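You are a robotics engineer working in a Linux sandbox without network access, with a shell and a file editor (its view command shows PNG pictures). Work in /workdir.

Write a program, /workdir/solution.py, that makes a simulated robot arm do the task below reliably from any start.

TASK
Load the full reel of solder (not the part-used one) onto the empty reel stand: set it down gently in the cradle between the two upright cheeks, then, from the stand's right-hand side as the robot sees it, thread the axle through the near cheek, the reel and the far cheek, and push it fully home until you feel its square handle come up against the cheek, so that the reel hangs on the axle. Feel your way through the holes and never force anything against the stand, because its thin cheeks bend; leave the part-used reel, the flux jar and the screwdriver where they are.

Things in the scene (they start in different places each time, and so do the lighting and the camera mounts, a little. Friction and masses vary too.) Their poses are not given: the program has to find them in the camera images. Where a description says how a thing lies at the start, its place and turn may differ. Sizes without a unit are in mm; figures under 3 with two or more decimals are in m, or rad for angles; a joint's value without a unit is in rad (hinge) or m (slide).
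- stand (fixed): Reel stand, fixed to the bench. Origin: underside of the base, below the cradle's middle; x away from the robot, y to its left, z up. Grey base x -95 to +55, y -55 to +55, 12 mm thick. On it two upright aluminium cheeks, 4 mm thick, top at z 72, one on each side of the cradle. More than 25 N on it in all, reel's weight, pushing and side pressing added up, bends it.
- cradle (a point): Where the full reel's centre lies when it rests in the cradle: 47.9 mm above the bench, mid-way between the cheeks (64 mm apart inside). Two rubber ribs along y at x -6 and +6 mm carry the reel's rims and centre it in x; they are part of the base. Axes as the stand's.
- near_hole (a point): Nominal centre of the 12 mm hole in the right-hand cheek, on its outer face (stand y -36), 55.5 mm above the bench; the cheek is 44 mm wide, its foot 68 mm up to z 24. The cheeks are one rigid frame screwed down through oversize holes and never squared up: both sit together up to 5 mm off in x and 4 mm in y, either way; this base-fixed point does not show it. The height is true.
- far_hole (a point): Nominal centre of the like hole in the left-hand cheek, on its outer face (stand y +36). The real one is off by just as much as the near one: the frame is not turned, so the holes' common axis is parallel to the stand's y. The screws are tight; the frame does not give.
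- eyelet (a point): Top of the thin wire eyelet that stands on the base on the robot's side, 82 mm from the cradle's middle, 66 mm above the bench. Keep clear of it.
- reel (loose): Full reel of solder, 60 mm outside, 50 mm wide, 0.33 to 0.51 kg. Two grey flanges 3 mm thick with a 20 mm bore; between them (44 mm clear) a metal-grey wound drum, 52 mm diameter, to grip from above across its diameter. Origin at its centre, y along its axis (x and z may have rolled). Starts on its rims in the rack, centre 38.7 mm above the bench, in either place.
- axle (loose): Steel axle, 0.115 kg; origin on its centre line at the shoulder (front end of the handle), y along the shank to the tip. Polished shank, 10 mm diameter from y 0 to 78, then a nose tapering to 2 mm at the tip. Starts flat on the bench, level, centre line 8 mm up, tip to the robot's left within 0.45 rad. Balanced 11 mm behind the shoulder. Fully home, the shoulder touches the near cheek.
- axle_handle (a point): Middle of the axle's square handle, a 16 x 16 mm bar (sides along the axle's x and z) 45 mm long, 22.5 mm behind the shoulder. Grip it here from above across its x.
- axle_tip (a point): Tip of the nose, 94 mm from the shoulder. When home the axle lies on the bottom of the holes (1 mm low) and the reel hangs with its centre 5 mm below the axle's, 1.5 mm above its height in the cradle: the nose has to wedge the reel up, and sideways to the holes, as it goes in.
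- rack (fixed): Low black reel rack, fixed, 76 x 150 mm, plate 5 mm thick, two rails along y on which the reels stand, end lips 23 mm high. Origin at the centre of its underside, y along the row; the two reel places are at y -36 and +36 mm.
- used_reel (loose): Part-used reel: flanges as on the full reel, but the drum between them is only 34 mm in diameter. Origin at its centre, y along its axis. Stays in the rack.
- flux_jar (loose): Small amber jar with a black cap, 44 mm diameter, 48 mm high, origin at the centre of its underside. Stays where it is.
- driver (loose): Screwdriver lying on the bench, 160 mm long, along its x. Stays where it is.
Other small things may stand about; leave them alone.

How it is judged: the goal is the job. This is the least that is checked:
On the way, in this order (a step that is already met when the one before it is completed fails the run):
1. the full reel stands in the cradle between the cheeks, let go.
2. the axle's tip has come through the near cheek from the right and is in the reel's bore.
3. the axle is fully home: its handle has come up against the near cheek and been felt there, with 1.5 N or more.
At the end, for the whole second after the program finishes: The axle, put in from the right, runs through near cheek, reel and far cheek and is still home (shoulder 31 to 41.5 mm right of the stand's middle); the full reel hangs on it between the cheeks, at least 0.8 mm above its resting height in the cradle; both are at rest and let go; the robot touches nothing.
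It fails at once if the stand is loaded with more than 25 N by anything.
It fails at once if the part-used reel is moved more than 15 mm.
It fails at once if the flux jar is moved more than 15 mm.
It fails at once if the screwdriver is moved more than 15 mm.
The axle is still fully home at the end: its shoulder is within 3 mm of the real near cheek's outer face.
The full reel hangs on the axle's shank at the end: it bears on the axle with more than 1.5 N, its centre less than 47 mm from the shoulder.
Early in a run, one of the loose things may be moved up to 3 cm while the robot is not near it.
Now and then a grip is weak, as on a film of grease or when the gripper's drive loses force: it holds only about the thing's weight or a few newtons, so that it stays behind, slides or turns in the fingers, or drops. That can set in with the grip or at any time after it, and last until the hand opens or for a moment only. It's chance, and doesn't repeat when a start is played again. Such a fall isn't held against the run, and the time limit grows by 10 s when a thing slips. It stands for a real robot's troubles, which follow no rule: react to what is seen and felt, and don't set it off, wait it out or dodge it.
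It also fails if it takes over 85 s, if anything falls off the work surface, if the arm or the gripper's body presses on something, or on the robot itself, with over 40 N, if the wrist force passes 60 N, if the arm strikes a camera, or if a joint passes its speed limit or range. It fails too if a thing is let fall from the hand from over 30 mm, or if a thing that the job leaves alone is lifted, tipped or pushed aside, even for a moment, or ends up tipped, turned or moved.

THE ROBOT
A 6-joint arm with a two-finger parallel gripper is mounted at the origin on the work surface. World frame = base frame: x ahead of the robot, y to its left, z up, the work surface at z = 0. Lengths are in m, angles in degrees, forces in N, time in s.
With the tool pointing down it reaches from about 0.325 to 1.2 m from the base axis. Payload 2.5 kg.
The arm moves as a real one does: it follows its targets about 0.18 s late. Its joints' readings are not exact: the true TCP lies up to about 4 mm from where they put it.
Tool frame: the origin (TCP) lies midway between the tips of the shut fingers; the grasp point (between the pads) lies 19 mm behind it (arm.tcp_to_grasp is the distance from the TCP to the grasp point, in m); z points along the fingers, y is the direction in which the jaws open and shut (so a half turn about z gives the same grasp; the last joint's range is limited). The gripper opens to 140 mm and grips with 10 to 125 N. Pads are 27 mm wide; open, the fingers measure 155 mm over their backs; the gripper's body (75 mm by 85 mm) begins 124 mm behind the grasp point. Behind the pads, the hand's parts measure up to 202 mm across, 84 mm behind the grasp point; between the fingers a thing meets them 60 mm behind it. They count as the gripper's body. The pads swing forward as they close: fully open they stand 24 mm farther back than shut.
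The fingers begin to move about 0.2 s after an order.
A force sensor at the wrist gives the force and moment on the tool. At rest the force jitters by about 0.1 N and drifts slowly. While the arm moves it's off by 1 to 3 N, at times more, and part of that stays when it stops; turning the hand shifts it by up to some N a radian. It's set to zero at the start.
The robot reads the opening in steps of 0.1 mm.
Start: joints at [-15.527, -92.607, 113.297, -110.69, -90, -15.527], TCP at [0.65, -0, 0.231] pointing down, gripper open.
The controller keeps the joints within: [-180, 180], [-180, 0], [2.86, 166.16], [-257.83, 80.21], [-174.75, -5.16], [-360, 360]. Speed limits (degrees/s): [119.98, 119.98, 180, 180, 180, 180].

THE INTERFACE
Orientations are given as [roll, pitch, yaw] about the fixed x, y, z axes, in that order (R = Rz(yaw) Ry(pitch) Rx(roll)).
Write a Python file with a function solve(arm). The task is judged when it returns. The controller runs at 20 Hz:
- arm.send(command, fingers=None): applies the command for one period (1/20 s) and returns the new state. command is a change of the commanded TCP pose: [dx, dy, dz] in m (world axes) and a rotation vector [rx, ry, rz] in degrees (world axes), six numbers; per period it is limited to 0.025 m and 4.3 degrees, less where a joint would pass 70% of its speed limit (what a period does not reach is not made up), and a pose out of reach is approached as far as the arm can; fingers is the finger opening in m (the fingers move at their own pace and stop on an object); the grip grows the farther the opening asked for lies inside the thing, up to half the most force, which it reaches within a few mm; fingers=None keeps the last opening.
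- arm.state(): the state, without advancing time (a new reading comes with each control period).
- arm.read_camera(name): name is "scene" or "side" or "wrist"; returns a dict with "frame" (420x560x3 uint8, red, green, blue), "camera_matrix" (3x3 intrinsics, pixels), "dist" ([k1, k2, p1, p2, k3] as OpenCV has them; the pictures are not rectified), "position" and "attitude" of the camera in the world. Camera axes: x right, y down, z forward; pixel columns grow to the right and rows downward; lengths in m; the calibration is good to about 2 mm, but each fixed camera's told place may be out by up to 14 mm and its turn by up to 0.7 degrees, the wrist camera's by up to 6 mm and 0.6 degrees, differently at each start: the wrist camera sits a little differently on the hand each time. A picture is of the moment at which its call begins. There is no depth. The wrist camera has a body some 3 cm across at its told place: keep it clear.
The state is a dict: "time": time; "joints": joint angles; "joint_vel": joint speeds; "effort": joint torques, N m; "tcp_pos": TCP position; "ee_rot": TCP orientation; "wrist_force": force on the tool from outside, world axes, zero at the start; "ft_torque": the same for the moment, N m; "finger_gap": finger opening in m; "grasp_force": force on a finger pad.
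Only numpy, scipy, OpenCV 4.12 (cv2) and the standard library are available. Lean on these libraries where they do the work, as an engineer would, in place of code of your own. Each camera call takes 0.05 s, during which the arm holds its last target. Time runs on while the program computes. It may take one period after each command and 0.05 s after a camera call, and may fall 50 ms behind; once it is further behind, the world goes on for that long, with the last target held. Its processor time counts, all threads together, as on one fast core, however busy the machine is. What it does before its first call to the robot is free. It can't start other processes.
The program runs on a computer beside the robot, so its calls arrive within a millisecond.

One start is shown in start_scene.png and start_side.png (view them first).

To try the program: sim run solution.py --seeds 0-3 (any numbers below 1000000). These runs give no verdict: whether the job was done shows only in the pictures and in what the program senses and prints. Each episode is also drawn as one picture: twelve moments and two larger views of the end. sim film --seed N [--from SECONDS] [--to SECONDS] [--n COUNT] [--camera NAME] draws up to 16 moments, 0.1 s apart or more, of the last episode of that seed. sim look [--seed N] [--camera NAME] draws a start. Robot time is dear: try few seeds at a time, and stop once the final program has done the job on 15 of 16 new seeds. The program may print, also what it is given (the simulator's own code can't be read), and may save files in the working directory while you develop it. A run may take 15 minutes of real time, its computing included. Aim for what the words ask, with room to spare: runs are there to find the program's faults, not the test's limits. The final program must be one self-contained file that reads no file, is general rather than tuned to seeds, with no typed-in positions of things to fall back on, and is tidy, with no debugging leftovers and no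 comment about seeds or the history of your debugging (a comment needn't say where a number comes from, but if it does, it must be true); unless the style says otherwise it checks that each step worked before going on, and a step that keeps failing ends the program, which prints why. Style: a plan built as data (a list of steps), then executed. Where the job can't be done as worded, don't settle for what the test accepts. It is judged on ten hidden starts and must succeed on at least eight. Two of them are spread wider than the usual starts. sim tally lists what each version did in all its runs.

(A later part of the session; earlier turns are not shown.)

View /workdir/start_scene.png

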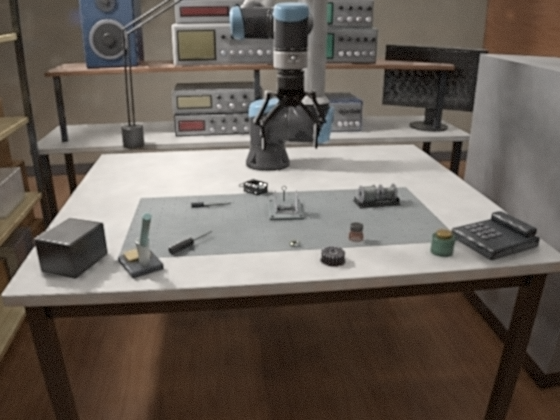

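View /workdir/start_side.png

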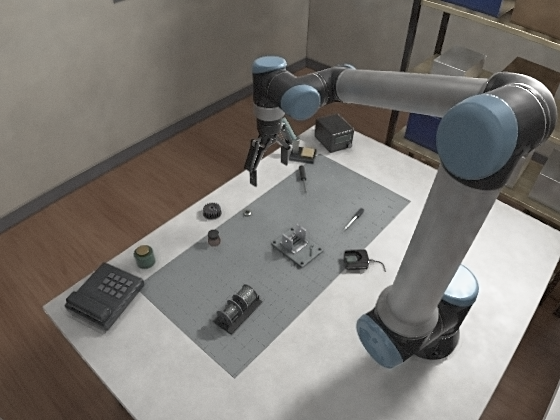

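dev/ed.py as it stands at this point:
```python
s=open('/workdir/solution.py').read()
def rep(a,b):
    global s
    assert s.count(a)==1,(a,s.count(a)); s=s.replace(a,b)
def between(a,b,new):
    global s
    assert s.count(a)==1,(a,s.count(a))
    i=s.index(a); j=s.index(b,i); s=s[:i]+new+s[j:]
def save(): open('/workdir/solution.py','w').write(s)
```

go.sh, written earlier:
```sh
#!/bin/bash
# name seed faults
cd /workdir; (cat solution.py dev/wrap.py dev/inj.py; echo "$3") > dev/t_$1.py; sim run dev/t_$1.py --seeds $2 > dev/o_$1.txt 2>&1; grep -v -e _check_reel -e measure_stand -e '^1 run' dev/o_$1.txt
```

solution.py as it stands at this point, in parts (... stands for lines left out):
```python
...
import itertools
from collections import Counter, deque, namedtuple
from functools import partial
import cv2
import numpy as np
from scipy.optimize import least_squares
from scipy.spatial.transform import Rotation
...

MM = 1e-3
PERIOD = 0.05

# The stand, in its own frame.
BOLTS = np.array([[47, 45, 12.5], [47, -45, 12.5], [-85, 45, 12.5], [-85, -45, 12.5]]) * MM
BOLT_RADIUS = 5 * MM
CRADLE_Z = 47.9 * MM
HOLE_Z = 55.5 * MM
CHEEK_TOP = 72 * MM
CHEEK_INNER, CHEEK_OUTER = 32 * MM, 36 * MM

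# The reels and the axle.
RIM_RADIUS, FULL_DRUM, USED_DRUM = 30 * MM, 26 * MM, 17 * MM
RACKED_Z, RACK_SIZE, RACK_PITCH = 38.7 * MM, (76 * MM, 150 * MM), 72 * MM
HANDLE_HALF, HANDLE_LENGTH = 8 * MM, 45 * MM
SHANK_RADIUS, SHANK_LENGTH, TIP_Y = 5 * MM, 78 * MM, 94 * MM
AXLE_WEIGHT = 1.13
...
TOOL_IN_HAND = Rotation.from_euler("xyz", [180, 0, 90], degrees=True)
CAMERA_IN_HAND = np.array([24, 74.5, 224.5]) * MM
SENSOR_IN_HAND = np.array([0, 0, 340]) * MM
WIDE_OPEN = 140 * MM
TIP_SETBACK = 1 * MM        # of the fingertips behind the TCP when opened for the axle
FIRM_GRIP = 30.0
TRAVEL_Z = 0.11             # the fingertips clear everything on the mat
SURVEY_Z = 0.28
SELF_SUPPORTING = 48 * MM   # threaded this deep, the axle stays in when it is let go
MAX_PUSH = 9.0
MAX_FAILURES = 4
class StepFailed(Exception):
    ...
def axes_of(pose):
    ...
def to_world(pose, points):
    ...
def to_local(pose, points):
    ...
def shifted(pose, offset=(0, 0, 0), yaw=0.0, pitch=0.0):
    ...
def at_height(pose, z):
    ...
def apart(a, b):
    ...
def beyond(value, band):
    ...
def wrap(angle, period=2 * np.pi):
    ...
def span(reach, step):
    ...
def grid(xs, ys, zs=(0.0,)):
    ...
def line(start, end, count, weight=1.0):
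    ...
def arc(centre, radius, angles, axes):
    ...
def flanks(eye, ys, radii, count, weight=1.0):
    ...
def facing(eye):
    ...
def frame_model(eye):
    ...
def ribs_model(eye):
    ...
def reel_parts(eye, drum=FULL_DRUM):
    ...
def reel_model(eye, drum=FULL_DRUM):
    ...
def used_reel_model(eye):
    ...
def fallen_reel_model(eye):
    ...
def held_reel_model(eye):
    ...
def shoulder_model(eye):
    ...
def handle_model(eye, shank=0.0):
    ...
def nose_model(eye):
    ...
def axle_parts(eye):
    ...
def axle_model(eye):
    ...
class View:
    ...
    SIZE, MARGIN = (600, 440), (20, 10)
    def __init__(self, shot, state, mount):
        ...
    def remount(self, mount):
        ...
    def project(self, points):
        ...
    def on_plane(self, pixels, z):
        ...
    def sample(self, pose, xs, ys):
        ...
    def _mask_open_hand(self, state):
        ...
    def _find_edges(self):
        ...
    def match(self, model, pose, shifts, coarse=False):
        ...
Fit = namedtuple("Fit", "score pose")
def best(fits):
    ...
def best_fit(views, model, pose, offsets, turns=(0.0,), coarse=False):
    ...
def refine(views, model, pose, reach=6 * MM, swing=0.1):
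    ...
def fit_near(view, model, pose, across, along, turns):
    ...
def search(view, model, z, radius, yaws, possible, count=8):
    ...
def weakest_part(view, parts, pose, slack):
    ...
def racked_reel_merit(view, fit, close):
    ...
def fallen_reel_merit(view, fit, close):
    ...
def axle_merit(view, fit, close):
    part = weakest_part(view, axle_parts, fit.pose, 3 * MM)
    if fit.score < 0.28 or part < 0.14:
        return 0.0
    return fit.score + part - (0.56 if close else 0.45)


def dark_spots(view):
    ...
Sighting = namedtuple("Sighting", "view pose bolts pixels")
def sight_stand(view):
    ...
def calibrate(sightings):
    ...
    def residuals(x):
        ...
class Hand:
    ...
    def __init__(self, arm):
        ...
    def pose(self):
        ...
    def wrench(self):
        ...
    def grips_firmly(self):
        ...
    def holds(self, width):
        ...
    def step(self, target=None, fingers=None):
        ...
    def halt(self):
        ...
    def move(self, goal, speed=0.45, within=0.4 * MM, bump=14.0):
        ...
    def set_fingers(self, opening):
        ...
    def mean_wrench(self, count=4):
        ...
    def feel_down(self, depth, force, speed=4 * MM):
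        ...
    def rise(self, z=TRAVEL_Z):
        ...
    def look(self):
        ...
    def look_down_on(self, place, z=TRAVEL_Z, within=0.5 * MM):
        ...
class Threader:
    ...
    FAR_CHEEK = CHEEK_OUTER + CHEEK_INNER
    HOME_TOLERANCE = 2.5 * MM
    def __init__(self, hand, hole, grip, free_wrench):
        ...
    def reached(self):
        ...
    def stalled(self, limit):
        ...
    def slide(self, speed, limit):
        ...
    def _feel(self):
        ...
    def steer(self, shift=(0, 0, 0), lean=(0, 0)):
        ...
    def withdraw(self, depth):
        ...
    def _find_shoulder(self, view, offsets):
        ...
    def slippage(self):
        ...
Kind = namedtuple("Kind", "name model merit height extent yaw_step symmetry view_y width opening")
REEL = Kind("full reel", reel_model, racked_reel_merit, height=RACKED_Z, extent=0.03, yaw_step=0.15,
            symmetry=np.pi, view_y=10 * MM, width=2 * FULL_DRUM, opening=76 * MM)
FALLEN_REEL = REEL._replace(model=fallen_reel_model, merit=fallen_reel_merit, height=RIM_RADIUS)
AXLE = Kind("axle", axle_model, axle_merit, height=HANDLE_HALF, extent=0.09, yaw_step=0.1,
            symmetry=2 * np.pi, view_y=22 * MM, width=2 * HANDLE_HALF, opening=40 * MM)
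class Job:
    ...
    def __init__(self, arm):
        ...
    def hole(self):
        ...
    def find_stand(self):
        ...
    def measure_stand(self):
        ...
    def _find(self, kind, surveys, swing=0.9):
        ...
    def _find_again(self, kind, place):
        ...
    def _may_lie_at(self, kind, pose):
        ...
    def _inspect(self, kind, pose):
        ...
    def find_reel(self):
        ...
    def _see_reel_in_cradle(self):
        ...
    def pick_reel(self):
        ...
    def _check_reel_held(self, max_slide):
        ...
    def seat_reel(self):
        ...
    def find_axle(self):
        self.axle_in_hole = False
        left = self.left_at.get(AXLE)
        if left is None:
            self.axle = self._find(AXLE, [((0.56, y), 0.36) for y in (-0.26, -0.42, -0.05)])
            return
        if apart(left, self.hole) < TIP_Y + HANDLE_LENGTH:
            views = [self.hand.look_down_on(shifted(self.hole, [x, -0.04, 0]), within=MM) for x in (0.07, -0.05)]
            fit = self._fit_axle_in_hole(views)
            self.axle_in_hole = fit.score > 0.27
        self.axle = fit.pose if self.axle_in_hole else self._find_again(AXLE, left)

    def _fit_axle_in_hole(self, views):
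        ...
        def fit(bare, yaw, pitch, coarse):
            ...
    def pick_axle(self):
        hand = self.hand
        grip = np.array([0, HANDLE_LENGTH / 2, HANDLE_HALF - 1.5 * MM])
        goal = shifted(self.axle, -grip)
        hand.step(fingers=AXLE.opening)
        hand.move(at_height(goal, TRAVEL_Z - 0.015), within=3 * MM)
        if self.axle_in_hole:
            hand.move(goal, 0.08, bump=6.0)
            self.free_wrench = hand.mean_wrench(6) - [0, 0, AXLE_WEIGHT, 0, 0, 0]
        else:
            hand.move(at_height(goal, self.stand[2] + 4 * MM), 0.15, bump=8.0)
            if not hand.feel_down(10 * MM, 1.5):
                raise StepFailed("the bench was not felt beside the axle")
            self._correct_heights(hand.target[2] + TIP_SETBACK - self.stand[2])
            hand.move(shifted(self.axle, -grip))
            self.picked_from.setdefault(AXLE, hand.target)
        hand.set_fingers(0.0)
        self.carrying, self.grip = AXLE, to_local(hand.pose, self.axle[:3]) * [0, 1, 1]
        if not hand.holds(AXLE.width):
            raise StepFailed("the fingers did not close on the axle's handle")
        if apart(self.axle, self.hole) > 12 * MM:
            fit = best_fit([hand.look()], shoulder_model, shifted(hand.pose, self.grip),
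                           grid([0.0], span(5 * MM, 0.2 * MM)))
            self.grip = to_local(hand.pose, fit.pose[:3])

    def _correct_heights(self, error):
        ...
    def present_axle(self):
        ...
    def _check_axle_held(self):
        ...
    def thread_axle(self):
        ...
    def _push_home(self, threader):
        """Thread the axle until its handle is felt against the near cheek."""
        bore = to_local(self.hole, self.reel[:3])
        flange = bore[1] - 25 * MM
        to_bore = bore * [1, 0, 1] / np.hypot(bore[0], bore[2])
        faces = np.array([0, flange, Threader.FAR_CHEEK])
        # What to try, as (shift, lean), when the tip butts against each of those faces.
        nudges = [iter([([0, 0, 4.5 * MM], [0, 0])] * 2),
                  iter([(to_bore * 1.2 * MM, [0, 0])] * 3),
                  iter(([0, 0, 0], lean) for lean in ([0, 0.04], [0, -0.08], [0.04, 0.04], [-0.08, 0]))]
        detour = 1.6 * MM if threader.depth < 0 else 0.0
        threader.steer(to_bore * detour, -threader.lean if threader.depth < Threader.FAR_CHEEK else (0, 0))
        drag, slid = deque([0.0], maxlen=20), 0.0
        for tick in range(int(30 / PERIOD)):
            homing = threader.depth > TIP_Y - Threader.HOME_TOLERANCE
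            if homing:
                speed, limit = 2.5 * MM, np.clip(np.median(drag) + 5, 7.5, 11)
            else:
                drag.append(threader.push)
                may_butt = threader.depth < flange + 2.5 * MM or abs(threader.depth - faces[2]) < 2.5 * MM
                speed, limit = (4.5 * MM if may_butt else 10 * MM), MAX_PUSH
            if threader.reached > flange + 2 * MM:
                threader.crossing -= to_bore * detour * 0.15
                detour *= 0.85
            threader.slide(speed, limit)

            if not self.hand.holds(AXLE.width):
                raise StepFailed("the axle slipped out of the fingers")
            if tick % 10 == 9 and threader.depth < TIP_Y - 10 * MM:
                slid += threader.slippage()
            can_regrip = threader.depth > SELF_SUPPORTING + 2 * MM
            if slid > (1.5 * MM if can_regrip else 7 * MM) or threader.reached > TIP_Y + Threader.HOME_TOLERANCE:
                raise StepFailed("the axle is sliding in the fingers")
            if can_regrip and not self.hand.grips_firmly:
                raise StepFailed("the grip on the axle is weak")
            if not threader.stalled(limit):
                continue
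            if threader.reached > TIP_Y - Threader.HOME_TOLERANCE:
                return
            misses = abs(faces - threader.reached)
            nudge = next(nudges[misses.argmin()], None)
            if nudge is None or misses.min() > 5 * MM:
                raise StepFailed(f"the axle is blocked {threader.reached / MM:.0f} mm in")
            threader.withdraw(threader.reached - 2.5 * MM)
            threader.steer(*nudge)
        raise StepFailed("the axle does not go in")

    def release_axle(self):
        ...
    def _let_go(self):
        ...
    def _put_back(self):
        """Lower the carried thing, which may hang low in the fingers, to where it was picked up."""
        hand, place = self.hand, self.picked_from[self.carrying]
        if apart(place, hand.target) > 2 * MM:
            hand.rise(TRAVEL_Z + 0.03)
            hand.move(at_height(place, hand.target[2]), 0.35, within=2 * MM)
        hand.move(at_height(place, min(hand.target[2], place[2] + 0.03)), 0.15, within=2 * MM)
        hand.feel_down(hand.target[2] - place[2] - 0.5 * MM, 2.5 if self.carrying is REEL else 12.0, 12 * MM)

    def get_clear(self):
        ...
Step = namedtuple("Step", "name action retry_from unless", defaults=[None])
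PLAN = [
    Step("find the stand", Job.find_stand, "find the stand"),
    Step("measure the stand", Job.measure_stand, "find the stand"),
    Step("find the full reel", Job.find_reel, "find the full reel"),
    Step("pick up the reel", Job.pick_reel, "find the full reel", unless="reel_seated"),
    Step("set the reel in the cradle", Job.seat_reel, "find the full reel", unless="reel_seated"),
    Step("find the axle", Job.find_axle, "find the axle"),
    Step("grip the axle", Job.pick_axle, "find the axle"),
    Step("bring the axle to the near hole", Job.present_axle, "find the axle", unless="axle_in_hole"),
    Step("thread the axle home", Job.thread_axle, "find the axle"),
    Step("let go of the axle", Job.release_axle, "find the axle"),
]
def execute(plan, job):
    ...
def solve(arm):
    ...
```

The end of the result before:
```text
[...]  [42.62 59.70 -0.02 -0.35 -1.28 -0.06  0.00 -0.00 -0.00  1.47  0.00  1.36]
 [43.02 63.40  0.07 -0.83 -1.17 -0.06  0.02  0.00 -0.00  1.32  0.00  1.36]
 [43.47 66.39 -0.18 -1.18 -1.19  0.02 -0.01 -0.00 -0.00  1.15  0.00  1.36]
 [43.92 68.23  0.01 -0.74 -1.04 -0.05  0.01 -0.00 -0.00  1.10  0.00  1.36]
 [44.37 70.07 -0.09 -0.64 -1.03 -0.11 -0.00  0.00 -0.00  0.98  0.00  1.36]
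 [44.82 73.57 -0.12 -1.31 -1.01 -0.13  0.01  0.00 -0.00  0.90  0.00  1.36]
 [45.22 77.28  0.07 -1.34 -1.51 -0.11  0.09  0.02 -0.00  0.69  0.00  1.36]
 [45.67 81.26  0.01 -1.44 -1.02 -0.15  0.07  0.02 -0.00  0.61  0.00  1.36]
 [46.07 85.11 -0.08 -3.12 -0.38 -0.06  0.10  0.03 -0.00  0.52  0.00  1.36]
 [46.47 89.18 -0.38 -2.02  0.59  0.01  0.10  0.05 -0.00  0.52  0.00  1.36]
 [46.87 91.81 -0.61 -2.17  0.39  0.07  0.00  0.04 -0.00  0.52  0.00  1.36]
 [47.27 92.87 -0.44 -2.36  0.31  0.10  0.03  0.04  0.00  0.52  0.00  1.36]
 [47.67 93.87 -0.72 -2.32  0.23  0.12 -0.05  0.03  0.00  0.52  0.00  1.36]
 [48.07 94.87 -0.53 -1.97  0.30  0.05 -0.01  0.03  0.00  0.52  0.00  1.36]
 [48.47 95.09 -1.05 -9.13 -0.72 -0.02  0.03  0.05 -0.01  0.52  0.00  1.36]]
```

```bash
cd /workdir/dev; python3 - <<'E'
from ed import *
rep("CRADLE_Z = 47.9","BASE_LOW, BASE_HIGH = np.array([-95, -55, 0]) * MM, np.array([55, 55, 12]) * MM\nCRADLE_Z = 47.9")
rep("else self._find_again(AXLE, left)\n",'''else self._propped(self._find_again(AXLE, left))

    def _propped(self, axle):
        """The pose of a fallen axle, tilted if its shank lies across the edge of the stand's base."""
        for y in np.arange(0, TIP_Y, MM):
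            point = to_local(self.stand, to_world(axle, [0, y, 0]))
            if np.all((BASE_LOW < point) & (point < BASE_HIGH)):
                radius = np.interp(y, [SHANK_LENGTH, TIP_Y], [SHANK_RADIUS, MM])
                pitch = (BASE_HIGH[2] + radius - HANDLE_HALF) / (HANDLE_LENGTH + y)
                return shifted(axle, [0, 0, HANDLE_LENGTH * pitch], pitch=pitch)
        return axle
''')
rep("        else:\n            hand.move(at_height(goal, self.stand[2] + 4","        elif AXLE in self.picked_from:\n            hand.move(goal, 0.12, bump=8.0)\n        else:\n            hand.move(at_height(goal, self.stand[2] + 4")
rep("            hand.move(shifted(self.axle, -grip))\n            self.picked_from.setdefault(AXLE, hand.target)\n","            self.picked_from[AXLE] = shifted(self.axle, -grip)\n            hand.move(self.picked_from[AXLE])\n")
rep("            hand.rise(TRAVEL_Z + 0.03)\n","            hand.rise(TRAVEL_Z + 0.02 if self.carrying is REEL else HOLE_Z)\n")
rep("            if tick % 10 == 9",'''            if np.linalg.norm(threader.crossing) > 12 * MM:
                raise StepFailed("the axle has missed the hole")
            if tick % 10 == 9''')
save()
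E
cat >> inj.py <<'E'
def still():
    global PLAN
    def st(j):
        P=[j.hand.look().sample(shifted(j.frame,[0,.005,.07]),span(.034,.0005),span(.026,.0005)) for _ in range(16)]
        print('shift mm',np.array([cv2.findTransformECC(P[0],p,np.eye(2,3,dtype=np.float32),cv2.MOTION_TRANSLATION)[1][0,2]*.5 for p in P[1:]]),'diff',np.array([np.abs(p-P[0]).mean() for p in P[1:]]))
    PLAN=PLAN+[Step('still',st,'still')]
E
./go.sh a 16 "fault(depth(1),.0175,.4); still()" | grep -v 'close=0'; ./go.sh b 17 "fault(depth(30),.0162,.3); still()"| grep -v 'close=0';  ./go.sh c 18 "droop(.09); still()"| grep -v 'close=0'
```

```text
seed 16: ran (64.87 s, 1.92 s of it while the program computed)
  peaks (forces smoothed over 0.04 s; joint_speed as a share of its limit): {'wrist_N': 9.56, 'joint_speed': 0.5}
  printed:
       [9.1] verify full reel close=1 0.61 part 0.44 merit 0.44 [494.86 251.7  170.  ]
       [9.1] _inspect [494.86 251.7   40.6  170.  ]
       [21.1] _see_reel_in_cradle True [-1.  -6.  47.9]
       [24.9] verify axle close=1 0.42 part 0.42 merit 0.28 [ 553.61 -326.93 -230.  ]
       [24.9] _inspect [ 553.61 -326.93    9.9  -230.  ]
       [28.5] _correct_heights 0.51
       [29.3] pick_axle [ 0.   23.31  6.19]
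    >>> fault at 34.0
       [34.7] _push_home reached 3.9 cross [-0.33  0.   -1.55] lean [0. 0.] push -0.4 maxF [0.89 6.31 0.93] maxM [0.15 0.07 0.03]
       [34.7] withdraw to -25.0
    35.9 s: could not thread the axle home: the axle slipped out of the fingers
       [37.9] _fit_axle_in_hole 0.18 [  0.82 -19.44  -0.7 ] [2.41 0.  ]
       [38.9] verify axle close=1 0.40 part 0.35 merit 0.19 [ 508.12 -239.44  -66.33]
       [38.9] _inspect [ 508.12 -239.44   10.4   -66.33]
       [41.6] pick_axle [ 0.   23.71  6.22]
       [60.5] _push_home reached 94.9 cross [ 0.    0.   -1.18] lean [ 0.   -0.03] push 8.8 maxF [0.89 8.83 2.3 ] maxM [0.24 0.11 0.05]
    shift mm [-0.14 -0.17 -0.18 -0.15 -0.19 -0.16 -0.17 -0.16 -0.16 -0.17 -0.17 -0.17 -0.17 -0.18 -0.18] diff [3.87 4.41 4.65 4.8  4.83 4.83 4.85 4.83 4.82 4.81 4.8  4.81 4.82 4.84 4.78]
    Done: the full reel hangs on the axle, which is home
    dev/data/s_20496159.pkl
seed 16 drawn, picture: /workdir/pics/film_30_16.png
seed 17: ran (71.67 s, 1.82 s of it while the program computed)
  peaks (forces smoothed over 0.04 s; joint_speed as a share of its limit): {'wrist_N': 15.26, 'joint_speed': 0.49}
  printed:
       [9.0] verify full reel close=1 0.63 part 0.49 merit 0.51 [ 545.07  379.11 -290.  ]
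       [9.0] _inspect [ 545.07  379.11   40.79 -290.  ]
       [21.0] _see_reel_in_cradle True [-0.5 -3.  47.9]
       [25.0] verify axle close=1 0.53 part 0.52 merit 0.49 [ 398.04 -333.25   30.  ]
       [25.0] _inspect [ 398.04 -333.25   10.09   30.  ]
       [28.8] _correct_heights -0.05
       [29.7] pick_axle [-0.   23.29  6.2 ]
    >>> fault at 40.2
       [40.7] _push_home reached 35.9 cross [ 0.    0.   -0.09] lean [0. 0.] push -0.4 maxF [0.46 1.28 1.15] maxM [0.17 0.15 0.04]
       [40.7] withdraw to -25.0
    41.9 s: could not thread the axle home: the axle slipped out of the fingers
       [43.9] _fit_axle_in_hole 0.43 [ -4.58 -63.46 -14.93] [-4.13 12.61]
       [47.3] pick_axle [ 0.   22.93  6.48]
       [51.1] withdraw to -4.0
       [67.3] _push_home reached 94.8 cross [-0.23  0.   -1.29] lean [0.05 0.84] push 10.5 maxF [ 1.51 10.53  2.13] maxM [0.61 0.16 0.08]
    shift mm [ 0.03  0.02  0.01 -0.03 -0.05 -0.06 -0.06 -0.08 -0.08 -0.09 -0.07 -0.07 -0.08 -0.09 -0.08] diff [4.06 4.83 4.96 5.52 5.62 5.76 5.87 5.87 5.9  5.96 5.92 5.98 5.98 5.98 6.  ]
    Done: the full reel hangs on the axle, which is home
    dev/data/s_20582960.pkl
seed 17 drawn, picture: /workdir/pics/film_31_17.png
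seed 18: ran (58.33 s, 1.63 s of it while the program computed)
  peaks (forces smoothed over 0.04 s; joint_speed as a share of its limit): {'wrist_N': 10.5, 'joint_speed': 0.5}
  printed:
       [9.1] verify full reel close=1 0.65 part 0.54 merit 0.59 [ 496.47  387.45 -230.  ]
       [9.1] _inspect [ 496.47  387.45   40.8  -230.  ]
       [20.9] _see_reel_in_cradle True [-0.5 -2.  47.9]
       [25.1] verify axle close=1 0.33 part 0.33 merit 0.10 [ 419.13 -386.76 -255.  ]
       [25.1] _inspect [ 419.13 -386.76   10.1  -255.  ]
       [28.6] _correct_heights 1.13
       [29.5] pick_axle [-0.   24.17  6.18]
       [36.6] withdraw to 0.1
       [38.8] withdraw to -0.3
       [54.1] _push_home reached 95.4 cross [-0.23  0.    2.69] lean [0.04 4.07] push 9.3 maxF [ 1.44 10.67  2.89] maxM [0.4  0.17 0.09]
    shift mm [-0.08 -0.07 -0.07 -0.06 -0.08 -0.07 -0.06 -0.08 -0.07 -0.07 -0.08 -0.07 -0.07 -0.07 -0.08] diff [4.34 4.85 5.3  5.42 5.41 5.55 5.56 5.59 5.63 5.63 5.57 5.65 5.62 5.6  5.62]
    Done: the full reel hangs on the axle, which is home
    dev/data/s_20652269.pkl
seed 18 drawn, picture: /workdir/pics/film_32_18.png
```

```bash
cd /workdir/dev; python3 - <<'E'
from ed import *
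rep("fit.score < 0.28 or part","fit.score < 0.25 or part"); rep("(0.56 if close","(0.53 if close")
save()
E
cd ..; sed -n 1,60p solution.py; echo ...; sed -n '/^class Hand/,$p' solution.py | head -c 25000
```

```bash
cd /workdir; sed -n '/    def present_axle/,$p' solution.py; awk 'length>115{print FILENAME": "FNR": "length}' solution.py; wc -l solution.py; python3 - <<'E'
import re,ast
s=open('solution.py').read()
for n in sorted(set(re.findall(r'^\s*def (\w+)',s,re.M)+re.findall(r'\b[A-Z][A-Z_]{2,}\b',s))):
    if len(re.findall(r'\b'+n+r'\b',s))<2: print('unused',n)
E
```

```text
"""Load the full solder reel onto the reel stand and thread the axle through it.

Everything is found with the wrist camera, whose mounting is calibrated on the stand's four black
bolts. Contacts are made slowly under the wrist's force sensor. PLAN, at the end, lists the steps.
Units are metres, radians, newtons and seconds. A pose is [x, y, z, yaw, pitch], the pitch being
about the thing's own x axis, so that it raises the y axis.
"""
import itertools
from collections import Counter, deque, namedtuple
from functools import partial

import cv2
import numpy as np
from scipy.optimize import least_squares
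from scipy.spatial.transform import Rotation

cv2.setNumThreads(1)

MM = 1e-3
PERIOD = 0.05

# The stand, in its own frame.
BOLTS = np.array([[47, 45, 12.5], [47, -45, 12.5], [-85, 45, 12.5], [-85, -45, 12.5]]) * MM
BOLT_RADIUS = 5 * MM
BASE_LOW, BASE_HIGH = np.array([-95, -55, 0]) * MM, np.array([55, 55, 12]) * MM
CRADLE_Z = 47.9 * MM
HOLE_Z = 55.5 * MM
CHEEK_TOP = 72 * MM
CHEEK_INNER, CHEEK_OUTER = 32 * MM, 36 * MM

# The reels and the axle.
RIM_RADIUS, FULL_DRUM, USED_DRUM = 30 * MM, 26 * MM, 17 * MM
RACKED_Z, RACK_SIZE, RACK_PITCH = 38.7 * MM, (76 * MM, 150 * MM), 72 * MM
HANDLE_HALF, HANDLE_LENGTH = 8 * MM, 45 * MM
SHANK_RADIUS, SHANK_LENGTH, TIP_Y = 5 * MM, 78 * MM, 94 * MM
AXLE_WEIGHT = 1.13

# The hand. Its frame is that of the thing it holds: the jaws close along x, the camera is on +y.
TOOL_IN_HAND = Rotation.from_euler("xyz", [180, 0, 90], degrees=True)
CAMERA_IN_HAND = np.array([24, 74.5, 224.5]) * MM
SENSOR_IN_HAND = np.array([0, 0, 340]) * MM
WIDE_OPEN = 140 * MM
TIP_SETBACK = 1 * MM        # of the fingertips behind the TCP when opened for the axle
FIRM_GRIP = 30.0

TRAVEL_Z = 0.11             # the fingertips clear everything on the mat
SURVEY_Z = 0.28
SELF_SUPPORTING = 48 * MM   # threaded this deep, the axle stays in when it is let go
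MAX_PUSH = 9.0
MAX_FAILURES = 4


class StepFailed(Exception):
    """A step did not do its job; the message says why."""


# ---------------------------------------------------------------- geometry

def axes_of(pose):
    return cv2.Rodrigues(np.array([0.0, 0.0, pose[3]]))[0] @ cv2.Rodrigues(np.array([pose[4], 0.0, 0.0]))[0]
...
class Hand:
    """Moves, grips, feels and looks."""

    def __init__(self, arm):
        self.arm = arm
        self.state = arm.state()
        self.target = self.last_gripping = self.pose
        self.mount = np.zeros(6)

    @property
    def pose(self):
        axes = Rotation.from_euler("xyz", self.state["ee_rot"], degrees=True) * TOOL_IN_HAND.inv()
        return np.append(self.state["tcp_pos"], axes.as_euler("ZXY")[:2])

    @property
    def wrench(self):
        return np.append(self.state["wrist_force"], self.state["ft_torque"])

    @property
    def grips_firmly(self):
        return self.state["grasp_force"] > FIRM_GRIP

    def holds(self, width):
        """Whether the pads, which give by a few millimetres, are shut on a thing of this width."""
        return -6 * MM < self.state["finger_gap"] - width < 2 * MM

    def step(self, target=None, fingers=None):
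        target = self.target if target is None else target
        spin = Rotation.from_matrix(axes_of(target) @ axes_of(self.target).T).as_rotvec(degrees=True)
        self.state = self.arm.send(np.append(target[:3] - self.target[:3], spin), fingers)
        self.target = target
        if self.state["grasp_force"] > 1.0:
            self.last_gripping = self.pose

    def halt(self):
        """Bring the target back to where the lagging arm is now."""
        here = np.append(self.pose[:3], self.target[3:])
        for target in np.linspace(self.target, here, int(np.linalg.norm(here - self.target) / 0.024) + 2)[1:]:
            self.step(target)

    def move(self, goal, speed=0.45, within=0.4 * MM, bump=14.0):
        """A smooth straight move, abandoned if the wrist force builds up by more than bump."""
        start, change, before = self.target, goal - self.target, self.wrench[:3]
        length, angle = np.linalg.norm(change[:3]), np.linalg.norm(change[3:])
        count = int(max(1.5 * length / speed, np.sqrt(4 * length), 1.05 * angle) / PERIOD) + 2
        for i in range(1, count + 25):
            part = min(i / count, 1)
            self.step(start + change * part * part * (3 - 2 * part))
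            force = self.wrench[:3]
            if min(np.linalg.norm(force - before), np.linalg.norm(force)) > bump:
                self.halt()
                raise StepFailed("the hand ran into something")
            lag = self.target - self.pose
            if i >= count and np.linalg.norm(lag[:3]) + 0.1 * abs(wrap(lag[3])) < within:
                return
        if np.linalg.norm(lag[:3]) > 5 * MM:
            self.target = self.pose
            raise StepFailed("the arm cannot reach its goal")

    def set_fingers(self, opening):
        """Order an opening and wait until the fingers stand still."""
        gaps = []
        while len(gaps) < 7 or (np.ptp(gaps[-3:]) > 0.25 * MM and len(gaps) < 40):
            self.step(fingers=opening)
            gaps.append(self.state["finger_gap"])

    def mean_wrench(self, count=4):
        readings = []
        for _ in range(count):
            self.step()
            readings.append(self.wrench)
        return np.mean(readings, axis=0)

    def feel_down(self, depth, force, speed=4 * MM):
        """Sink until something bears the hand up with this force; False if nothing does."""
        free, floor = self.mean_wrench()[2], self.target[2] - depth
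        while self.target[2] > floor:
            self.step(at_height(self.target, max(self.target[2] - speed * PERIOD, floor)))
            if self.wrench[2] - free > force:
                self.step(at_height(self.target, self.pose[2]))
                return True
        return False

    def rise(self, z=TRAVEL_Z):
        if self.target[2] < z:
            self.move(at_height(self.target, z), 0.25, within=8 * MM, bump=25.0)

    def look(self):
        self.state = self.arm.state()
        return View(self.arm.read_camera("wrist"), self.state, self.mount)

    def look_down_on(self, place, z=TRAVEL_Z, within=0.5 * MM):
        """A picture with the camera straight above a place, the hand turned to the place's yaw."""
        goal = shifted(np.append(place[:4], 0), -CAMERA_IN_HAND)
        self.move(at_height(goal, z), within=within)
        return self.look()


class Threader:
    """Slides the held axle through the holes, giving way to whatever it feels from the side.

    The axle is placed by where its centre line crosses the near cheek's outer face, by its lean
    (yaw and pitch) about that point and by the depth of its tip beyond it.
    """

    FAR_CHEEK = CHEEK_OUTER + CHEEK_INNER
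    HOME_TOLERANCE = 2.5 * MM

    def __init__(self, hand, hole, grip, free_wrench):
        self.hand, self.hole, self.grip, self.free_wrench = hand, hole, grip.copy(), free_wrench
        self.lean = wrap(hand.target[3:] - hole[3:])
        shoulder, tip = to_local(hole, to_world(hand.target, [grip, grip + [0, TIP_Y, 0]]))
        inside = tip[1] / (tip[1] - shoulder[1])
        self.crossing = tip + inside * (shoulder - tip)
        self.depth = inside * TIP_Y
        self.droop = 0.5 * MM
        self.force, self.moment, self.push = np.zeros(3), np.zeros(3), 0.0
        self.progress = deque(maxlen=8)
        self.shoulder_score = self._find_shoulder(hand.look(), span(MM, 0.25 * MM)).score

    @property
    def reached(self):
        """The depth that the lagging arm has really reached."""
        return self.depth + to_local(self.hand.target, self.hand.pose[:3])[1]

    def stalled(self, limit):
        full = len(self.progress) == self.progress.maxlen
        return full and self.progress[-1] - self.progress[0] < 0.15 * MM and abs(self.push) > limit - 2

    def slide(self, speed, limit):
        """One period of travel, forward or back, slowing to a stop as the push nears the limit."""
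        self._feel()
        effort = self.push * np.sign(speed)
        if effort > limit + 1.5:
            self.depth += 0.5 * (self.reached + np.sign(speed) * 0.5 * MM - self.depth)
        self.depth += PERIOD * speed * np.clip((limit - effort) / 4, -0.5, 1)
        self.crossing += PERIOD * 0.8 * MM * beyond(self.force, 0.8).clip(-5, 5) * [1, 0, 1]
        if self.depth > self.FAR_CHEEK + 3 * MM:
            binding = beyond(self.moment[[2, 0]], np.array([0.06, 0.2])).clip(-0.3, 0.3)
            self.lean = np.clip(self.lean + PERIOD * 0.1 * binding, -0.12, 0.12)
        elif self.depth < 25 * MM and self.crossing[2] > self.droop:
            # A tip that has to be raised to enter the hole droops in the fingers.
            self.lean[1] += (self.crossing[2] - self.droop) / TIP_Y
            self.droop = self.crossing[2]
        pivot = shifted(self.hole, self.crossing, *self.lean)
        self.hand.step(shifted(pivot, [0, self.depth - TIP_Y, 0] - self.grip))
        self.progress.append(self.reached * np.sign(speed))

    def _feel(self):
        force, moment = (self.hand.wrench - self.free_wrench).reshape(2, 3) @ axes_of(self.hole)
        moment += np.cross(to_local(self.hole, to_world(self.hand.pose, SENSOR_IN_HAND)), force)
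        self.push = -force[1]
        self.force += 0.5 * (force - self.force)
        self.moment += 0.3 * (moment - self.moment)

    def steer(self, shift=(0, 0, 0), lean=(0, 0)):
        """Shift the crossing point and change the lean, gradually and without advancing."""
        count = int(max(np.linalg.norm(shift) / (8 * MM), np.linalg.norm(lean) / 0.12) / PERIOD) + 1
        for _ in range(count):
            self.crossing += np.divide(shift, count)
            self.lean += np.divide(lean, count)
            self.slide(0.0, MAX_PUSH)
        self.progress.clear()

    def withdraw(self, depth):
        self.progress.clear()
        while self.depth > depth and self.hand.holds(2 * HANDLE_HALF) and not self.stalled(MAX_PUSH):
            self.slide(-20 * MM, MAX_PUSH)
        self.progress.clear()

    def _find_shoulder(self, view, offsets):
        return best_fit([view], shoulder_model, shifted(self.hand.pose, self.grip), grid([0.0], offsets))

    def slippage(self):
        """How far the handle has slid back in the fingers since the last look."""
        view = self.hand.look()
        if self._find_shoulder(view, span(MM, 0.25 * MM)).score > 0.6 * self.shoulder_score:
            return 0.0
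        fit = self._find_shoulder(view, np.arange(-6, 0.1, 0.25) * MM)
        slid = self.grip[1] - to_local(self.hand.pose, fit.pose[:3])[1]
        self.grip[1] -= slid
        self.depth -= slid
        return slid


# ---------------------------------------------------------------- the job

Kind = namedtuple("Kind", "name model merit height extent yaw_step symmetry view_y width opening")
REEL = Kind("full reel", reel_model, racked_reel_merit, height=RACKED_Z, extent=0.03, yaw_step=0.15,
            symmetry=np.pi, view_y=10 * MM, width=2 * FULL_DRUM, opening=76 * MM)
FALLEN_REEL = REEL._replace(model=fallen_reel_model, merit=fallen_reel_merit, height=RIM_RADIUS)
AXLE = Kind("axle", axle_model, axle_merit, height=HANDLE_HALF, extent=0.09, yaw_step=0.1,
            symmetry=2 * np.pi, view_y=22 * MM, width=2 * HANDLE_HALF, opening=40 * MM)


class Job:
    """The steps of the plan, and what they learn. Each step checks its own result."""

    def __init__(self, arm):
        self.hand = Hand(arm)
        self.sighting = self.stand = self.frame = None
        self.reel = self.rack = self.axle = None
        self.picked_from = {}       # by kind: the hand's pose where it can be put down again
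        self.left_at = {}           # by kind: where it last left the hand
        self.carrying = None
        self.grip = None            # the carried thing's origin in the hand's frame
        self.free_wrench = None
        self.reel_seated = self.axle_in_hole = False

    @property
    def hole(self):
        return shifted(self.frame, [0, -CHEEK_OUTER, HOLE_Z])

    # The stand

    def find_stand(self):
        self.hand.step(fingers=WIDE_OPEN)
        for x, y in ((0.64, 0.03), (0.64, 0.22), (0.78, 0.1), (0.74, -0.15), (0.55, -0.1)):
            self.sighting = sight_stand(self.hand.look_down_on([x, y, 0, -np.pi / 2], 0.33))
            if self.sighting:
                return
        raise StepFailed("the stand is nowhere to be seen")

    def measure_stand(self):
        """Calibrate the camera on the bolts, then see where the cheeks really stand."""
        sightings = [self.sighting]
        for yaw, aside in ((-2.1, -0.08), (0.0, 0.0)):
            place = shifted(shifted(self.sighting.pose, [-0.01, 0, 0], yaw), [aside, 0.02, 0])
            sightings.append(sight_stand(self.hand.look_down_on(place, within=0.2 * MM)))
        if not all(sightings):
            raise StepFailed("the stand's bolts do not show from close by")
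        mount, stand, error = calibrate(sightings)
        fit = refine([sighting.view for sighting in sightings[1:]], frame_model, stand, 7 * MM, 0)
        if error > 0.6 or fit.score < 0.25:
            raise StepFailed("the views of the stand do not agree")
        self.hand.mount, self.stand, self.frame = mount, stand, fit.pose

    # Finding a loose thing

    def _find(self, kind, surveys, swing=0.9):
        """Survey the bench round each (spot, radius) until the thing is confirmed from close by."""
        for spot, radius in surveys:
            view = self.hand.look_down_on([*spot, 0, 0], SURVEY_Z, within=2 * MM)
            fits = search(view, kind.model, self.stand[2] + kind.height, radius, span(swing, kind.yaw_step),
                          partial(self._may_lie_at, kind))
            candidates = [Fit(kind.merit(view, fit, close=False), fit.pose) for fit in fits]
            while candidates and (likeliest := best(candidates)).score > 0:
                pose = self._inspect(kind, likeliest.pose)
                if pose is not None:
                    return pose
                candidates = [fit for fit in candidates if apart(fit.pose, likeliest.pose) > kind.extent]
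        raise StepFailed(f"the {kind.name} is nowhere to be seen")

    def _find_again(self, kind, place):
        """Look where the thing left the hand, then in widening surveys, however it may be turned."""
        pose = self._inspect(kind, place)
        if pose is not None:
            return pose
        surveys = [(place[:2] + [0, y], radius)
                   for y, radius in ((0.02, 0.12), (0.02, 0.36), (-0.16, 0.36), (0.22, 0.36))]
        return self._find(kind, surveys, kind.symmetry / 2)

    def _may_lie_at(self, kind, pose):
        """Rules out fits to the edges of the stand and the rack."""
        if apart(pose, self.stand) < 0.045:
            return False
        if self.rack is None:
            return True
        x, y, _ = abs(to_local(self.rack, pose[:3]))
        if kind is REEL:
            return x < 8 * MM and y < 0.06
        margin = 0.035 if kind is AXLE else 0.0
        return x > RACK_SIZE[0] / 2 + margin or y > RACK_SIZE[1] / 2 + margin

    def _inspect(self, kind, pose):
        """The thing's pose from straight above, once it lies still, or None if it is not there."""
        for attempt in range(8):
            pose = np.array([*pose[:2], self.stand[2] + kind.height, wrap(pose[3], kind.symmetry), 0])
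            view = self.hand.look_down_on(shifted(pose, [0, kind.view_y, 0]), within=MM)
            fit = fit_near(view, kind.model, pose, 0.04, 0.052, span(0.35, 0.07))
            centred = apart(fit.pose, pose) < (4 * MM if attempt else 8 * MM) and abs(fit.pose[3] - pose[3]) < 0.12
            if not (self._may_lie_at(kind, fit.pose) and kind.merit(view, fit, close=centred) > 0):
                return None
            if centred:
                return fit.pose
            pose = fit.pose
        return None

    # The reel

    def find_reel(self):
        left = self.left_at.get(REEL)
        if left is None:
            self.reel = self._find(REEL, [(self.stand[:2] + [-0.03, y], 0.36) for y in (0.3, 0.45, 0.15, -0.2)])
            view = self.hand.look()
            used = best(fit_near(view, used_reel_model, shifted(self.reel, [0, y, 0]), 4 * MM, 0.02, [0.0])
                        for y in (-RACK_PITCH, RACK_PITCH))
            self.rack = np.append((self.reel[:3] + used.pose[:3]) / 2, self.reel[3:])
        elif apart(left, self.stand) > 0.08 or not self._see_reel_in_cradle():
            racked = self._inspect(REEL, self.reel) if apart(left, self.rack) < 0.1 else None
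            self.reel = self._find_again(FALLEN_REEL, left) if racked is None else racked

    def _see_reel_in_cradle(self):
        view = self.hand.look_down_on(shifted(self.stand, [0, REEL.view_y, 0]), within=2 * MM)
        ribs = best_fit([view], ribs_model, self.stand, grid(span(MM, 0.5 * MM), [0.0]))
        fit = best_fit([view], reel_model, shifted(self.stand, [0, 0, CRADLE_Z]),
                       grid(span(2 * MM, 0.5 * MM), span(11 * MM, 0.5 * MM)), span(0.04, 0.02))
        self.reel_seated = fit.score > 0.22 and ribs.score < 0.45
        if self.reel_seated:
            self.reel = fit.pose
        return self.reel_seated

    def pick_reel(self):
        hand = self.hand
        self.grip = np.array([0, 0, hand.arm.tcp_to_grasp + 2 * MM])
        goal = shifted(self.reel, -self.grip)
        hand.step(fingers=REEL.opening)
        hand.move(at_height(goal, self.reel[2] + 50 * MM), within=3 * MM)
        hand.move(goal, 0.15, within=MM, bump=8.0)
        hand.set_fingers(REEL.width - 10 * MM)
        self.carrying, self.picked_from[REEL] = REEL, goal
        if not hand.holds(REEL.width):
            raise StepFailed("the fingers did not close on a full drum")
        fit = best_fit([hand.look()], held_reel_model, shifted(hand.pose, self.grip),
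                       grid(span(2 * MM, 0.25 * MM), span(6 * MM, 0.25 * MM)))
        self.grip = to_local(hand.pose, fit.pose[:3])
        hand.move(shifted(goal, [0, 0, 10 * MM]), 0.04, within=2 * MM, bump=25.0)
        self._check_reel_held(3 * MM)
        if not hand.grips_firmly:
            raise StepFailed("the grip on the reel is weak")
        clear_z = self.stand[2] + CHEEK_TOP + RIM_RADIUS + 18 * MM
        hand.move(at_height(goal, clear_z - self.grip[2]), 0.15, within=5 * MM)
        self._check_reel_held(4 * MM)

    def _check_reel_held(self, max_slide):
        """Measure where the reel sits in the fingers."""
        hand = self.hand
        if not hand.holds(REEL.width):
            raise StepFailed("the reel slipped out of the fingers")
        fit = best_fit([hand.look()], held_reel_model, shifted(hand.pose, self.grip),
                       grid([0.0], [0.0], np.arange(-self.grip[2] - 3 * MM, 2 * MM, 0.25 * MM)))
        if fit.score < 0.2:
            raise StepFailed("the reel does not sit square in the fingers")
        slid = self.grip[2] - (fit.pose[2] - hand.pose[2])
        self.grip[2] -= slid
        if slid > max_slide:
            raise StepFailed("the reel is sliding in the fingers")

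    def seat_reel(self):
        """Set the reel down a little towards the near cheek, where the axle's nose is still thin."""
        hand = self.hand
        seat = shifted(self.stand, [0, to_local(self.stand, self.frame[:3])[1] - 2 * MM, CRADLE_Z])
        seat = shifted(seat, [0, -beyond(self.grip[1], MM), 0])
        hand.move(at_height(seat, hand.target[2]), 0.4, within=MM)
        for height in (22 * MM, 3.5 * MM):
            self._check_reel_held(np.inf)
            hand.move(shifted(seat, [0, 0, height - self.grip[2]]), 0.09, within=height / 8, bump=8.0)
        if not hand.feel_down(18 * MM, 2.5):
            raise StepFailed("the cradle was not felt under the reel")
        self._let_go()
        if not self._see_reel_in_cradle():
            raise StepFailed("the reel is not in the cradle")

    # The axle

    def find_axle(self):
        self.axle_in_hole = False
        left = self.left_at.get(AXLE)
        if left is None:
            self.axle = self._find(AXLE, [((0.56, y), 0.36) for y in (-0.26, -0.42, -0.05)])
            return
        if apart(left, self.hole) < TIP_Y + HANDLE_LENGTH:
            views = [self.hand.look_down_on(shifted(self.hole, [x, -0.04, 0]), within=MM) for x in (0.07, -0.05)]
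            fit = self._fit_axle_in_hole(views)
            self.axle_in_hole = fit.score > 0.27
        self.axle = fit.pose if self.axle_in_hole else self._propped(self._find_again(AXLE, left))

    def _propped(self, axle):
        """The pose of a fallen axle, tilted if its shank lies across the edge of the stand's base."""
        for y in np.arange(0, TIP_Y, MM):
            point = to_local(self.stand, to_world(axle, [0, y, 0]))
            if np.all((BASE_LOW < point) & (point < BASE_HIGH)):
                radius = np.interp(y, [SHANK_LENGTH, TIP_Y], [SHANK_RADIUS, MM])
                pitch = (BASE_HIGH[2] + radius - HANDLE_HALF) / (HANDLE_LENGTH + y)
                return shifted(axle, [0, 0, HANDLE_LENGTH * pitch], pitch=pitch)
        return axle

    def _fit_axle_in_hole(self, views):
        """The axle's pose, if it passes through the near hole, at any depth and lean."""
        def fit(bare, yaw, pitch, coarse):
            pose = shifted(shifted(self.hole, [0, 0, -0.7 * MM], yaw, pitch), [0, -bare, 0])
            return best_fit(views, partial(handle_model, shank=bare - 10 * MM), pose,
                            grid([0.0], span(10 * MM, 0.5 * MM)), coarse=coarse)

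        rough = best(fit(bare, yaw, pitch, True) for bare in np.arange(8, 80, 20) * MM
                     for yaw in span(0.04 + 2 * bare, 0.03) for pitch in np.arange(-0.08, 6 * bare, 0.06))
        bare = np.linalg.norm(rough.pose[:3] - self.hole[:3])
        yaw, pitch = rough.pose[3:] - self.hole[3:]
        if pitch < 0.12 and bare < TIP_Y - SELF_SUPPORTING + 5 * MM:
            return best(fit(bare, yaw + a, 0.0, False) for a in span(0.024, 0.006))
        return best(fit(bare, yaw + a, pitch + b, False) for a in span(0.024, 0.006) for b in span(0.06, 0.012))

    def pick_axle(self):
        hand = self.hand
        grip = np.array([0, HANDLE_LENGTH / 2, HANDLE_HALF - 1.5 * MM])
        goal = shifted(self.axle, -grip)
        hand.step(fingers=AXLE.opening)
        hand.move(at_height(goal, TRAVEL_Z - 0.015), within=3 * MM)
        if self.axle_in_hole:
            hand.move(goal, 0.08, bump=6.0)
            self.free_wrench = hand.mean_wrench(6) - [0, 0, AXLE_WEIGHT, 0, 0, 0]
        elif AXLE in self.picked_from:
            hand.move(goal, 0.12, bump=8.0)
        else:
            hand.move(at_height(goal, self.stand[2] + 4 * MM), 0.15, bump=8.0)
            if not hand.feel_down(10 * MM, 1.5):
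                raise StepFailed("the bench was not felt beside the axle")
            self._correct_heights(hand.target[2] + TIP_SETBACK - self.stand[2])
            self.picked_from[AXLE] = shifted(self.axle, -grip)
            hand.move(self.picked_from[AXLE])
        hand.set_fingers(0.0)
        self.carrying, self.grip = AXLE, to_local(hand.pose, self.axle[:3]) * [0, 1, 1]
        if not hand.holds(AXLE.width):
            raise StepFailed("the fingers did not close on the axle's handle")
        if apart(self.axle, self.hole) > 12 * MM:
            fit = best_fit([hand.look()], shoulder_model, shifted(hand.pose, self.grip),
                           grid([0.0], span(5 * MM, 0.2 * MM)))
            self.grip = to_local(hand.pose, fit.pose[:3])

    def _correct_heights(self, error):
        """Bring the camera's idea of height into line with what the fingers felt."""
        self.hand.mount[:3] += self.sighting.view.told_axes[2] * error
        for pose in (self.stand, self.frame, self.reel, self.axle):
            pose[2] += error

    def present_axle(self):
        """Bring the tip up to the near hole."""
        hand = self.hand
        ends = to_local(self.stand, to_world(self.axle, [[0, -HANDLE_LENGTH, 0], [0, TIP_Y, 0]]))
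        ready = shifted(self.hole, [0, -TIP_Y - 4 * MM, 0] - self.grip)
        z = ready[2] + 8 * MM if ends[:, 1].max() < -0.06 else TRAVEL_Z
        waypoints = [at_height(hand.target, z), at_height(shifted(ready, [0, -20 * MM, 0]), z)]
        if z == TRAVEL_Z:
            waypoints.append(shifted(ready, [0, -20 * MM, 0]))
        for goal in waypoints:
            hand.move(goal, 0.25, within=3 * MM)
            self._check_axle_held()
        hand.move(ready, 0.06, within=0.2 * MM, bump=5.0)
        self._check_axle_held()
        self.free_wrench = hand.mean_wrench(6)

    def _check_axle_held(self):
        if not self.hand.holds(AXLE.width):
            raise StepFailed("the axle slipped out of the fingers")
        if not self.hand.grips_firmly:
            raise StepFailed("the grip on the axle is weak")
        view, pivot = self.hand.look(), shifted(self.hand.pose, self.grip * [0, 0, 1])
        pitches = np.arange(-0.7, 0.06, 0.05)
        scores = np.array([best_fit([view], nose_model, shifted(shifted(pivot, pitch=pitch), self.grip * [0, 1, 0]),
                                    grid(span(MM, 0.25 * MM), [0.0])).score for pitch in pitches])
        if scores.max() > scores[pitches > -0.12].max() + 0.1:
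            raise StepFailed("the axle has turned in the fingers")

    def thread_axle(self):
        hand = self.hand
        threader = Threader(hand, self.hole, self.grip, self.free_wrench)
        if threader.depth < SELF_SUPPORTING - 5 * MM and self.axle_in_hole:
            # Levelling a hanging axle shifts the force sensor's zero, so start afresh outside.
            threader.steer(lean=-threader.lean)
            threader.withdraw(-4 * MM)
            hand.move(hand.target)
            threader = Threader(hand, self.hole, self.grip, hand.mean_wrench(6))
        try:
            self._push_home(threader)
        except StepFailed:
            self.grip = threader.grip
            if threader.depth < SELF_SUPPORTING:
                threader.withdraw(-25 * MM)
            if threader.depth > 0:
                self._let_go()
            raise

    def _push_home(self, threader):
        """Thread the axle until its handle is felt against the near cheek."""
        bore = to_local(self.hole, self.reel[:3])
        flange = bore[1] - 25 * MM
        to_bore = bore * [1, 0, 1] / np.hypot(bore[0], bore[2])
        faces = np.array([0, flange, Threader.FAR_CHEEK])
        # What to try, as (shift, lean), when the tip butts against each of those faces.
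        nudges = [iter([([0, 0, 4.5 * MM], [0, 0])] * 2),
                  iter([(to_bore * 1.2 * MM, [0, 0])] * 3),
                  iter(([0, 0, 0], lean) for lean in ([0, 0.04], [0, -0.08], [0.04, 0.04], [-0.08, 0]))]
        detour = 1.6 * MM if threader.depth < 0 else 0.0
        threader.steer(to_bore * detour, -threader.lean if threader.depth < Threader.FAR_CHEEK else (0, 0))
        drag, slid = deque([0.0], maxlen=20), 0.0
        for tick in range(int(30 / PERIOD)):
            homing = threader.depth > TIP_Y - Threader.HOME_TOLERANCE
            if homing:
                speed, limit = 2.5 * MM, np.clip(np.median(drag) + 5, 7.5, 11)
            else:
```

```text
    def present_axle(self):
        """Bring the tip up to the near hole."""
        hand = self.hand
        ends = to_local(self.stand, to_world(self.axle, [[0, -HANDLE_LENGTH, 0], [0, TIP_Y, 0]]))
        ready = shifted(self.hole, [0, -TIP_Y - 4 * MM, 0] - self.grip)
        z = ready[2] + 8 * MM if ends[:, 1].max() < -0.06 else TRAVEL_Z
        waypoints = [at_height(hand.target, z), at_height(shifted(ready, [0, -20 * MM, 0]), z)]
        if z == TRAVEL_Z:
            waypoints.append(shifted(ready, [0, -20 * MM, 0]))
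        for goal in waypoints:
            hand.move(goal, 0.25, within=3 * MM)
            self._check_axle_held()
        hand.move(ready, 0.06, within=0.2 * MM, bump=5.0)
        self._check_axle_held()
        self.free_wrench = hand.mean_wrench(6)

    def _check_axle_held(self):
        if not self.hand.holds(AXLE.width):
            raise StepFailed("the axle slipped out of the fingers")
        if not self.hand.grips_firmly:
            raise StepFailed("the grip on the axle is weak")
        view, pivot = self.hand.look(), shifted(self.hand.pose, self.grip * [0, 0, 1])
        pitches = np.arange(-0.7, 0.06, 0.05)
        scores = np.array([best_fit([view], nose_model, shifted(shifted(pivot, pitch=pitch), self.grip * [0, 1, 0]),
                                    grid(span(MM, 0.25 * MM), [0.0])).score for pitch in pitches])
        if scores.max() > scores[pitches > -0.12].max() + 0.1:
            raise StepFailed("the axle has turned in the fingers")

    def thread_axle(self):
        hand = self.hand
        threader = Threader(hand, self.hole, self.grip, self.free_wrench)
        if threader.depth < SELF_SUPPORTING - 5 * MM and self.axle_in_hole:
            # Levelling a hanging axle shifts the force sensor's zero, so start afresh outside.
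            threader.steer(lean=-threader.lean)
            threader.withdraw(-4 * MM)
            hand.move(hand.target)
            threader = Threader(hand, self.hole, self.grip, hand.mean_wrench(6))
        try:
            self._push_home(threader)
        except StepFailed:
            self.grip = threader.grip
            if threader.depth < SELF_SUPPORTING:
                threader.withdraw(-25 * MM)
            if threader.depth > 0:
                self._let_go()
            raise

    def _push_home(self, threader):
        """Thread the axle until its handle is felt against the near cheek."""
        bore = to_local(self.hole, self.reel[:3])
        flange = bore[1] - 25 * MM
        to_bore = bore * [1, 0, 1] / np.hypot(bore[0], bore[2])
        faces = np.array([0, flange, Threader.FAR_CHEEK])
        # What to try, as (shift, lean), when the tip butts against each of those faces.
        nudges = [iter([([0, 0, 4.5 * MM], [0, 0])] * 2),
                  iter([(to_bore * 1.2 * MM, [0, 0])] * 3),
                  iter(([0, 0, 0], lean) for lean in ([0, 0.04], [0, -0.08], [0.04, 0.04], [-0.08, 0]))]
        detour = 1.6 * MM if threader.depth < 0 else 0.0
        threader.steer(to_bore * detour, -threader.lean if threader.depth < Threader.FAR_CHEEK else (0, 0))
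        drag, slid = deque([0.0], maxlen=20), 0.0
        for tick in range(int(30 / PERIOD)):
            homing = threader.depth > TIP_Y - Threader.HOME_TOLERANCE
            if homing:
                speed, limit = 2.5 * MM, np.clip(np.median(drag) + 5, 7.5, 11)
            else:
                drag.append(threader.push)
                may_butt = threader.depth < flange + 2.5 * MM or abs(threader.depth - faces[2]) < 2.5 * MM
                speed, limit = (4.5 * MM if may_butt else 10 * MM), MAX_PUSH
            if threader.reached > flange + 2 * MM:
                threader.crossing -= to_bore * detour * 0.15
                detour *= 0.85
            threader.slide(speed, limit)

            if not self.hand.holds(AXLE.width):
                raise StepFailed("the axle slipped out of the fingers")
            if np.linalg.norm(threader.crossing) > 12 * MM:
                raise StepFailed("the axle has missed the hole")
            if tick % 10 == 9 and threader.depth < TIP_Y - 10 * MM:
                slid += threader.slippage()
            can_regrip = threader.depth > SELF_SUPPORTING + 2 * MM
            if slid > (1.5 * MM if can_regrip else 7 * MM) or threader.reached > TIP_Y + Threader.HOME_TOLERANCE:
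                raise StepFailed("the axle is sliding in the fingers")
            if can_regrip and not self.hand.grips_firmly:
                raise StepFailed("the grip on the axle is weak")
            if not threader.stalled(limit):
                continue
            if threader.reached > TIP_Y - Threader.HOME_TOLERANCE:
                return
            misses = abs(faces - threader.reached)
            nudge = next(nudges[misses.argmin()], None)
            if nudge is None or misses.min() > 5 * MM:
                raise StepFailed(f"the axle is blocked {threader.reached / MM:.0f} mm in")
            threader.withdraw(threader.reached - 2.5 * MM)
            threader.steer(*nudge)
        raise StepFailed("the axle does not go in")

    def release_axle(self):
        self._let_go()
        view = self.hand.look_down_on(shifted(self.hole, [0, -10 * MM, 0]), within=MM)
        fit = best_fit([view], handle_model, shifted(self.hole, [0, 0, -MM]),
                       grid(span(2.5 * MM, 0.5 * MM), np.arange(-20, 2, 0.25) * MM), span(0.03, 0.015))
        if fit.score < 0.2 or to_local(self.hole, fit.pose[:3])[1] < -2 * MM:
            raise StepFailed("the axle is not home after letting go")

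    # Letting go, and getting clear after a failure

    def _let_go(self):
        self.left_at[self.carrying] = shifted(self.hand.last_gripping, self.grip)
        self.hand.set_fingers(self.carrying.opening)
        self.carrying = None
        self.hand.rise()
        self.hand.step(fingers=WIDE_OPEN)

    def _put_back(self):
        """Lower the carried thing, which may hang low in the fingers, to where it was picked up."""
        hand, place = self.hand, self.picked_from[self.carrying]
        if apart(place, hand.target) > 2 * MM:
            hand.rise(TRAVEL_Z + 0.02 if self.carrying is REEL else HOLE_Z)
            hand.move(at_height(place, hand.target[2]), 0.35, within=2 * MM)
        hand.move(at_height(place, min(hand.target[2], place[2] + 0.03)), 0.15, within=2 * MM)
        hand.feel_down(hand.target[2] - place[2] - 0.5 * MM, 2.5 if self.carrying is REEL else 12.0, 12 * MM)

    def get_clear(self):
        """Put back whatever is still in the hand, open it and lift it clear."""
        if self.carrying is not None:
            if self.hand.holds(self.carrying.width):
                try:
                    self._put_back()
                except StepFailed as trouble:
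                    print(f"Leaving the {self.carrying.name} where it has come to rest: {trouble}")
            self._let_go()
        self.hand.rise()


# ---------------------------------------------------------------- the plan

# After a failure the plan resumes at the step retry_from. A step is skipped while the job's
# attribute named by unless is true.
Step = namedtuple("Step", "name action retry_from unless", defaults=[None])

PLAN = [
    Step("find the stand", Job.find_stand, "find the stand"),
    Step("measure the stand", Job.measure_stand, "find the stand"),
    Step("find the full reel", Job.find_reel, "find the full reel"),
    Step("pick up the reel", Job.pick_reel, "find the full reel", unless="reel_seated"),
    Step("set the reel in the cradle", Job.seat_reel, "find the full reel", unless="reel_seated"),
    Step("find the axle", Job.find_axle, "find the axle"),
    Step("grip the axle", Job.pick_axle, "find the axle"),
    Step("bring the axle to the near hole", Job.present_axle, "find the axle", unless="axle_in_hole"),
    Step("thread the axle home", Job.thread_axle, "find the axle"),
    Step("let go of the axle", Job.release_axle, "find the axle"),
]


def execute(plan, job):
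    names = [step.name for step in plan]
    failures = Counter()
    index = 0
    while index < len(plan):
        step = plan[index]
        try:
            if not (step.unless and getattr(job, step.unless)):
                step.action(job)
            index += 1
        except StepFailed as failure:
            failures[step.name] += 1
            print(f"{job.hand.state['time']:.1f} s: could not {step.name}: {failure}")
            try:
                job.get_clear()
            except StepFailed as trouble:
                return print(f"Stopped: could not get clear: {trouble}")
            if failures[step.name] == MAX_FAILURES:
                return print(f"Stopped: failed {MAX_FAILURES} times to {step.name}")
            index = names.index(step.retry_from)
    print("Done: the full reel hangs on the axle, which is home")


def solve(arm):
    execute(PLAN, Job(arm))
solution.py: 924: 116
1079 solution.py
unused INTER_LINEAR
unused TCP
unused TM_CCOEFF_NORMED
unused solve
```

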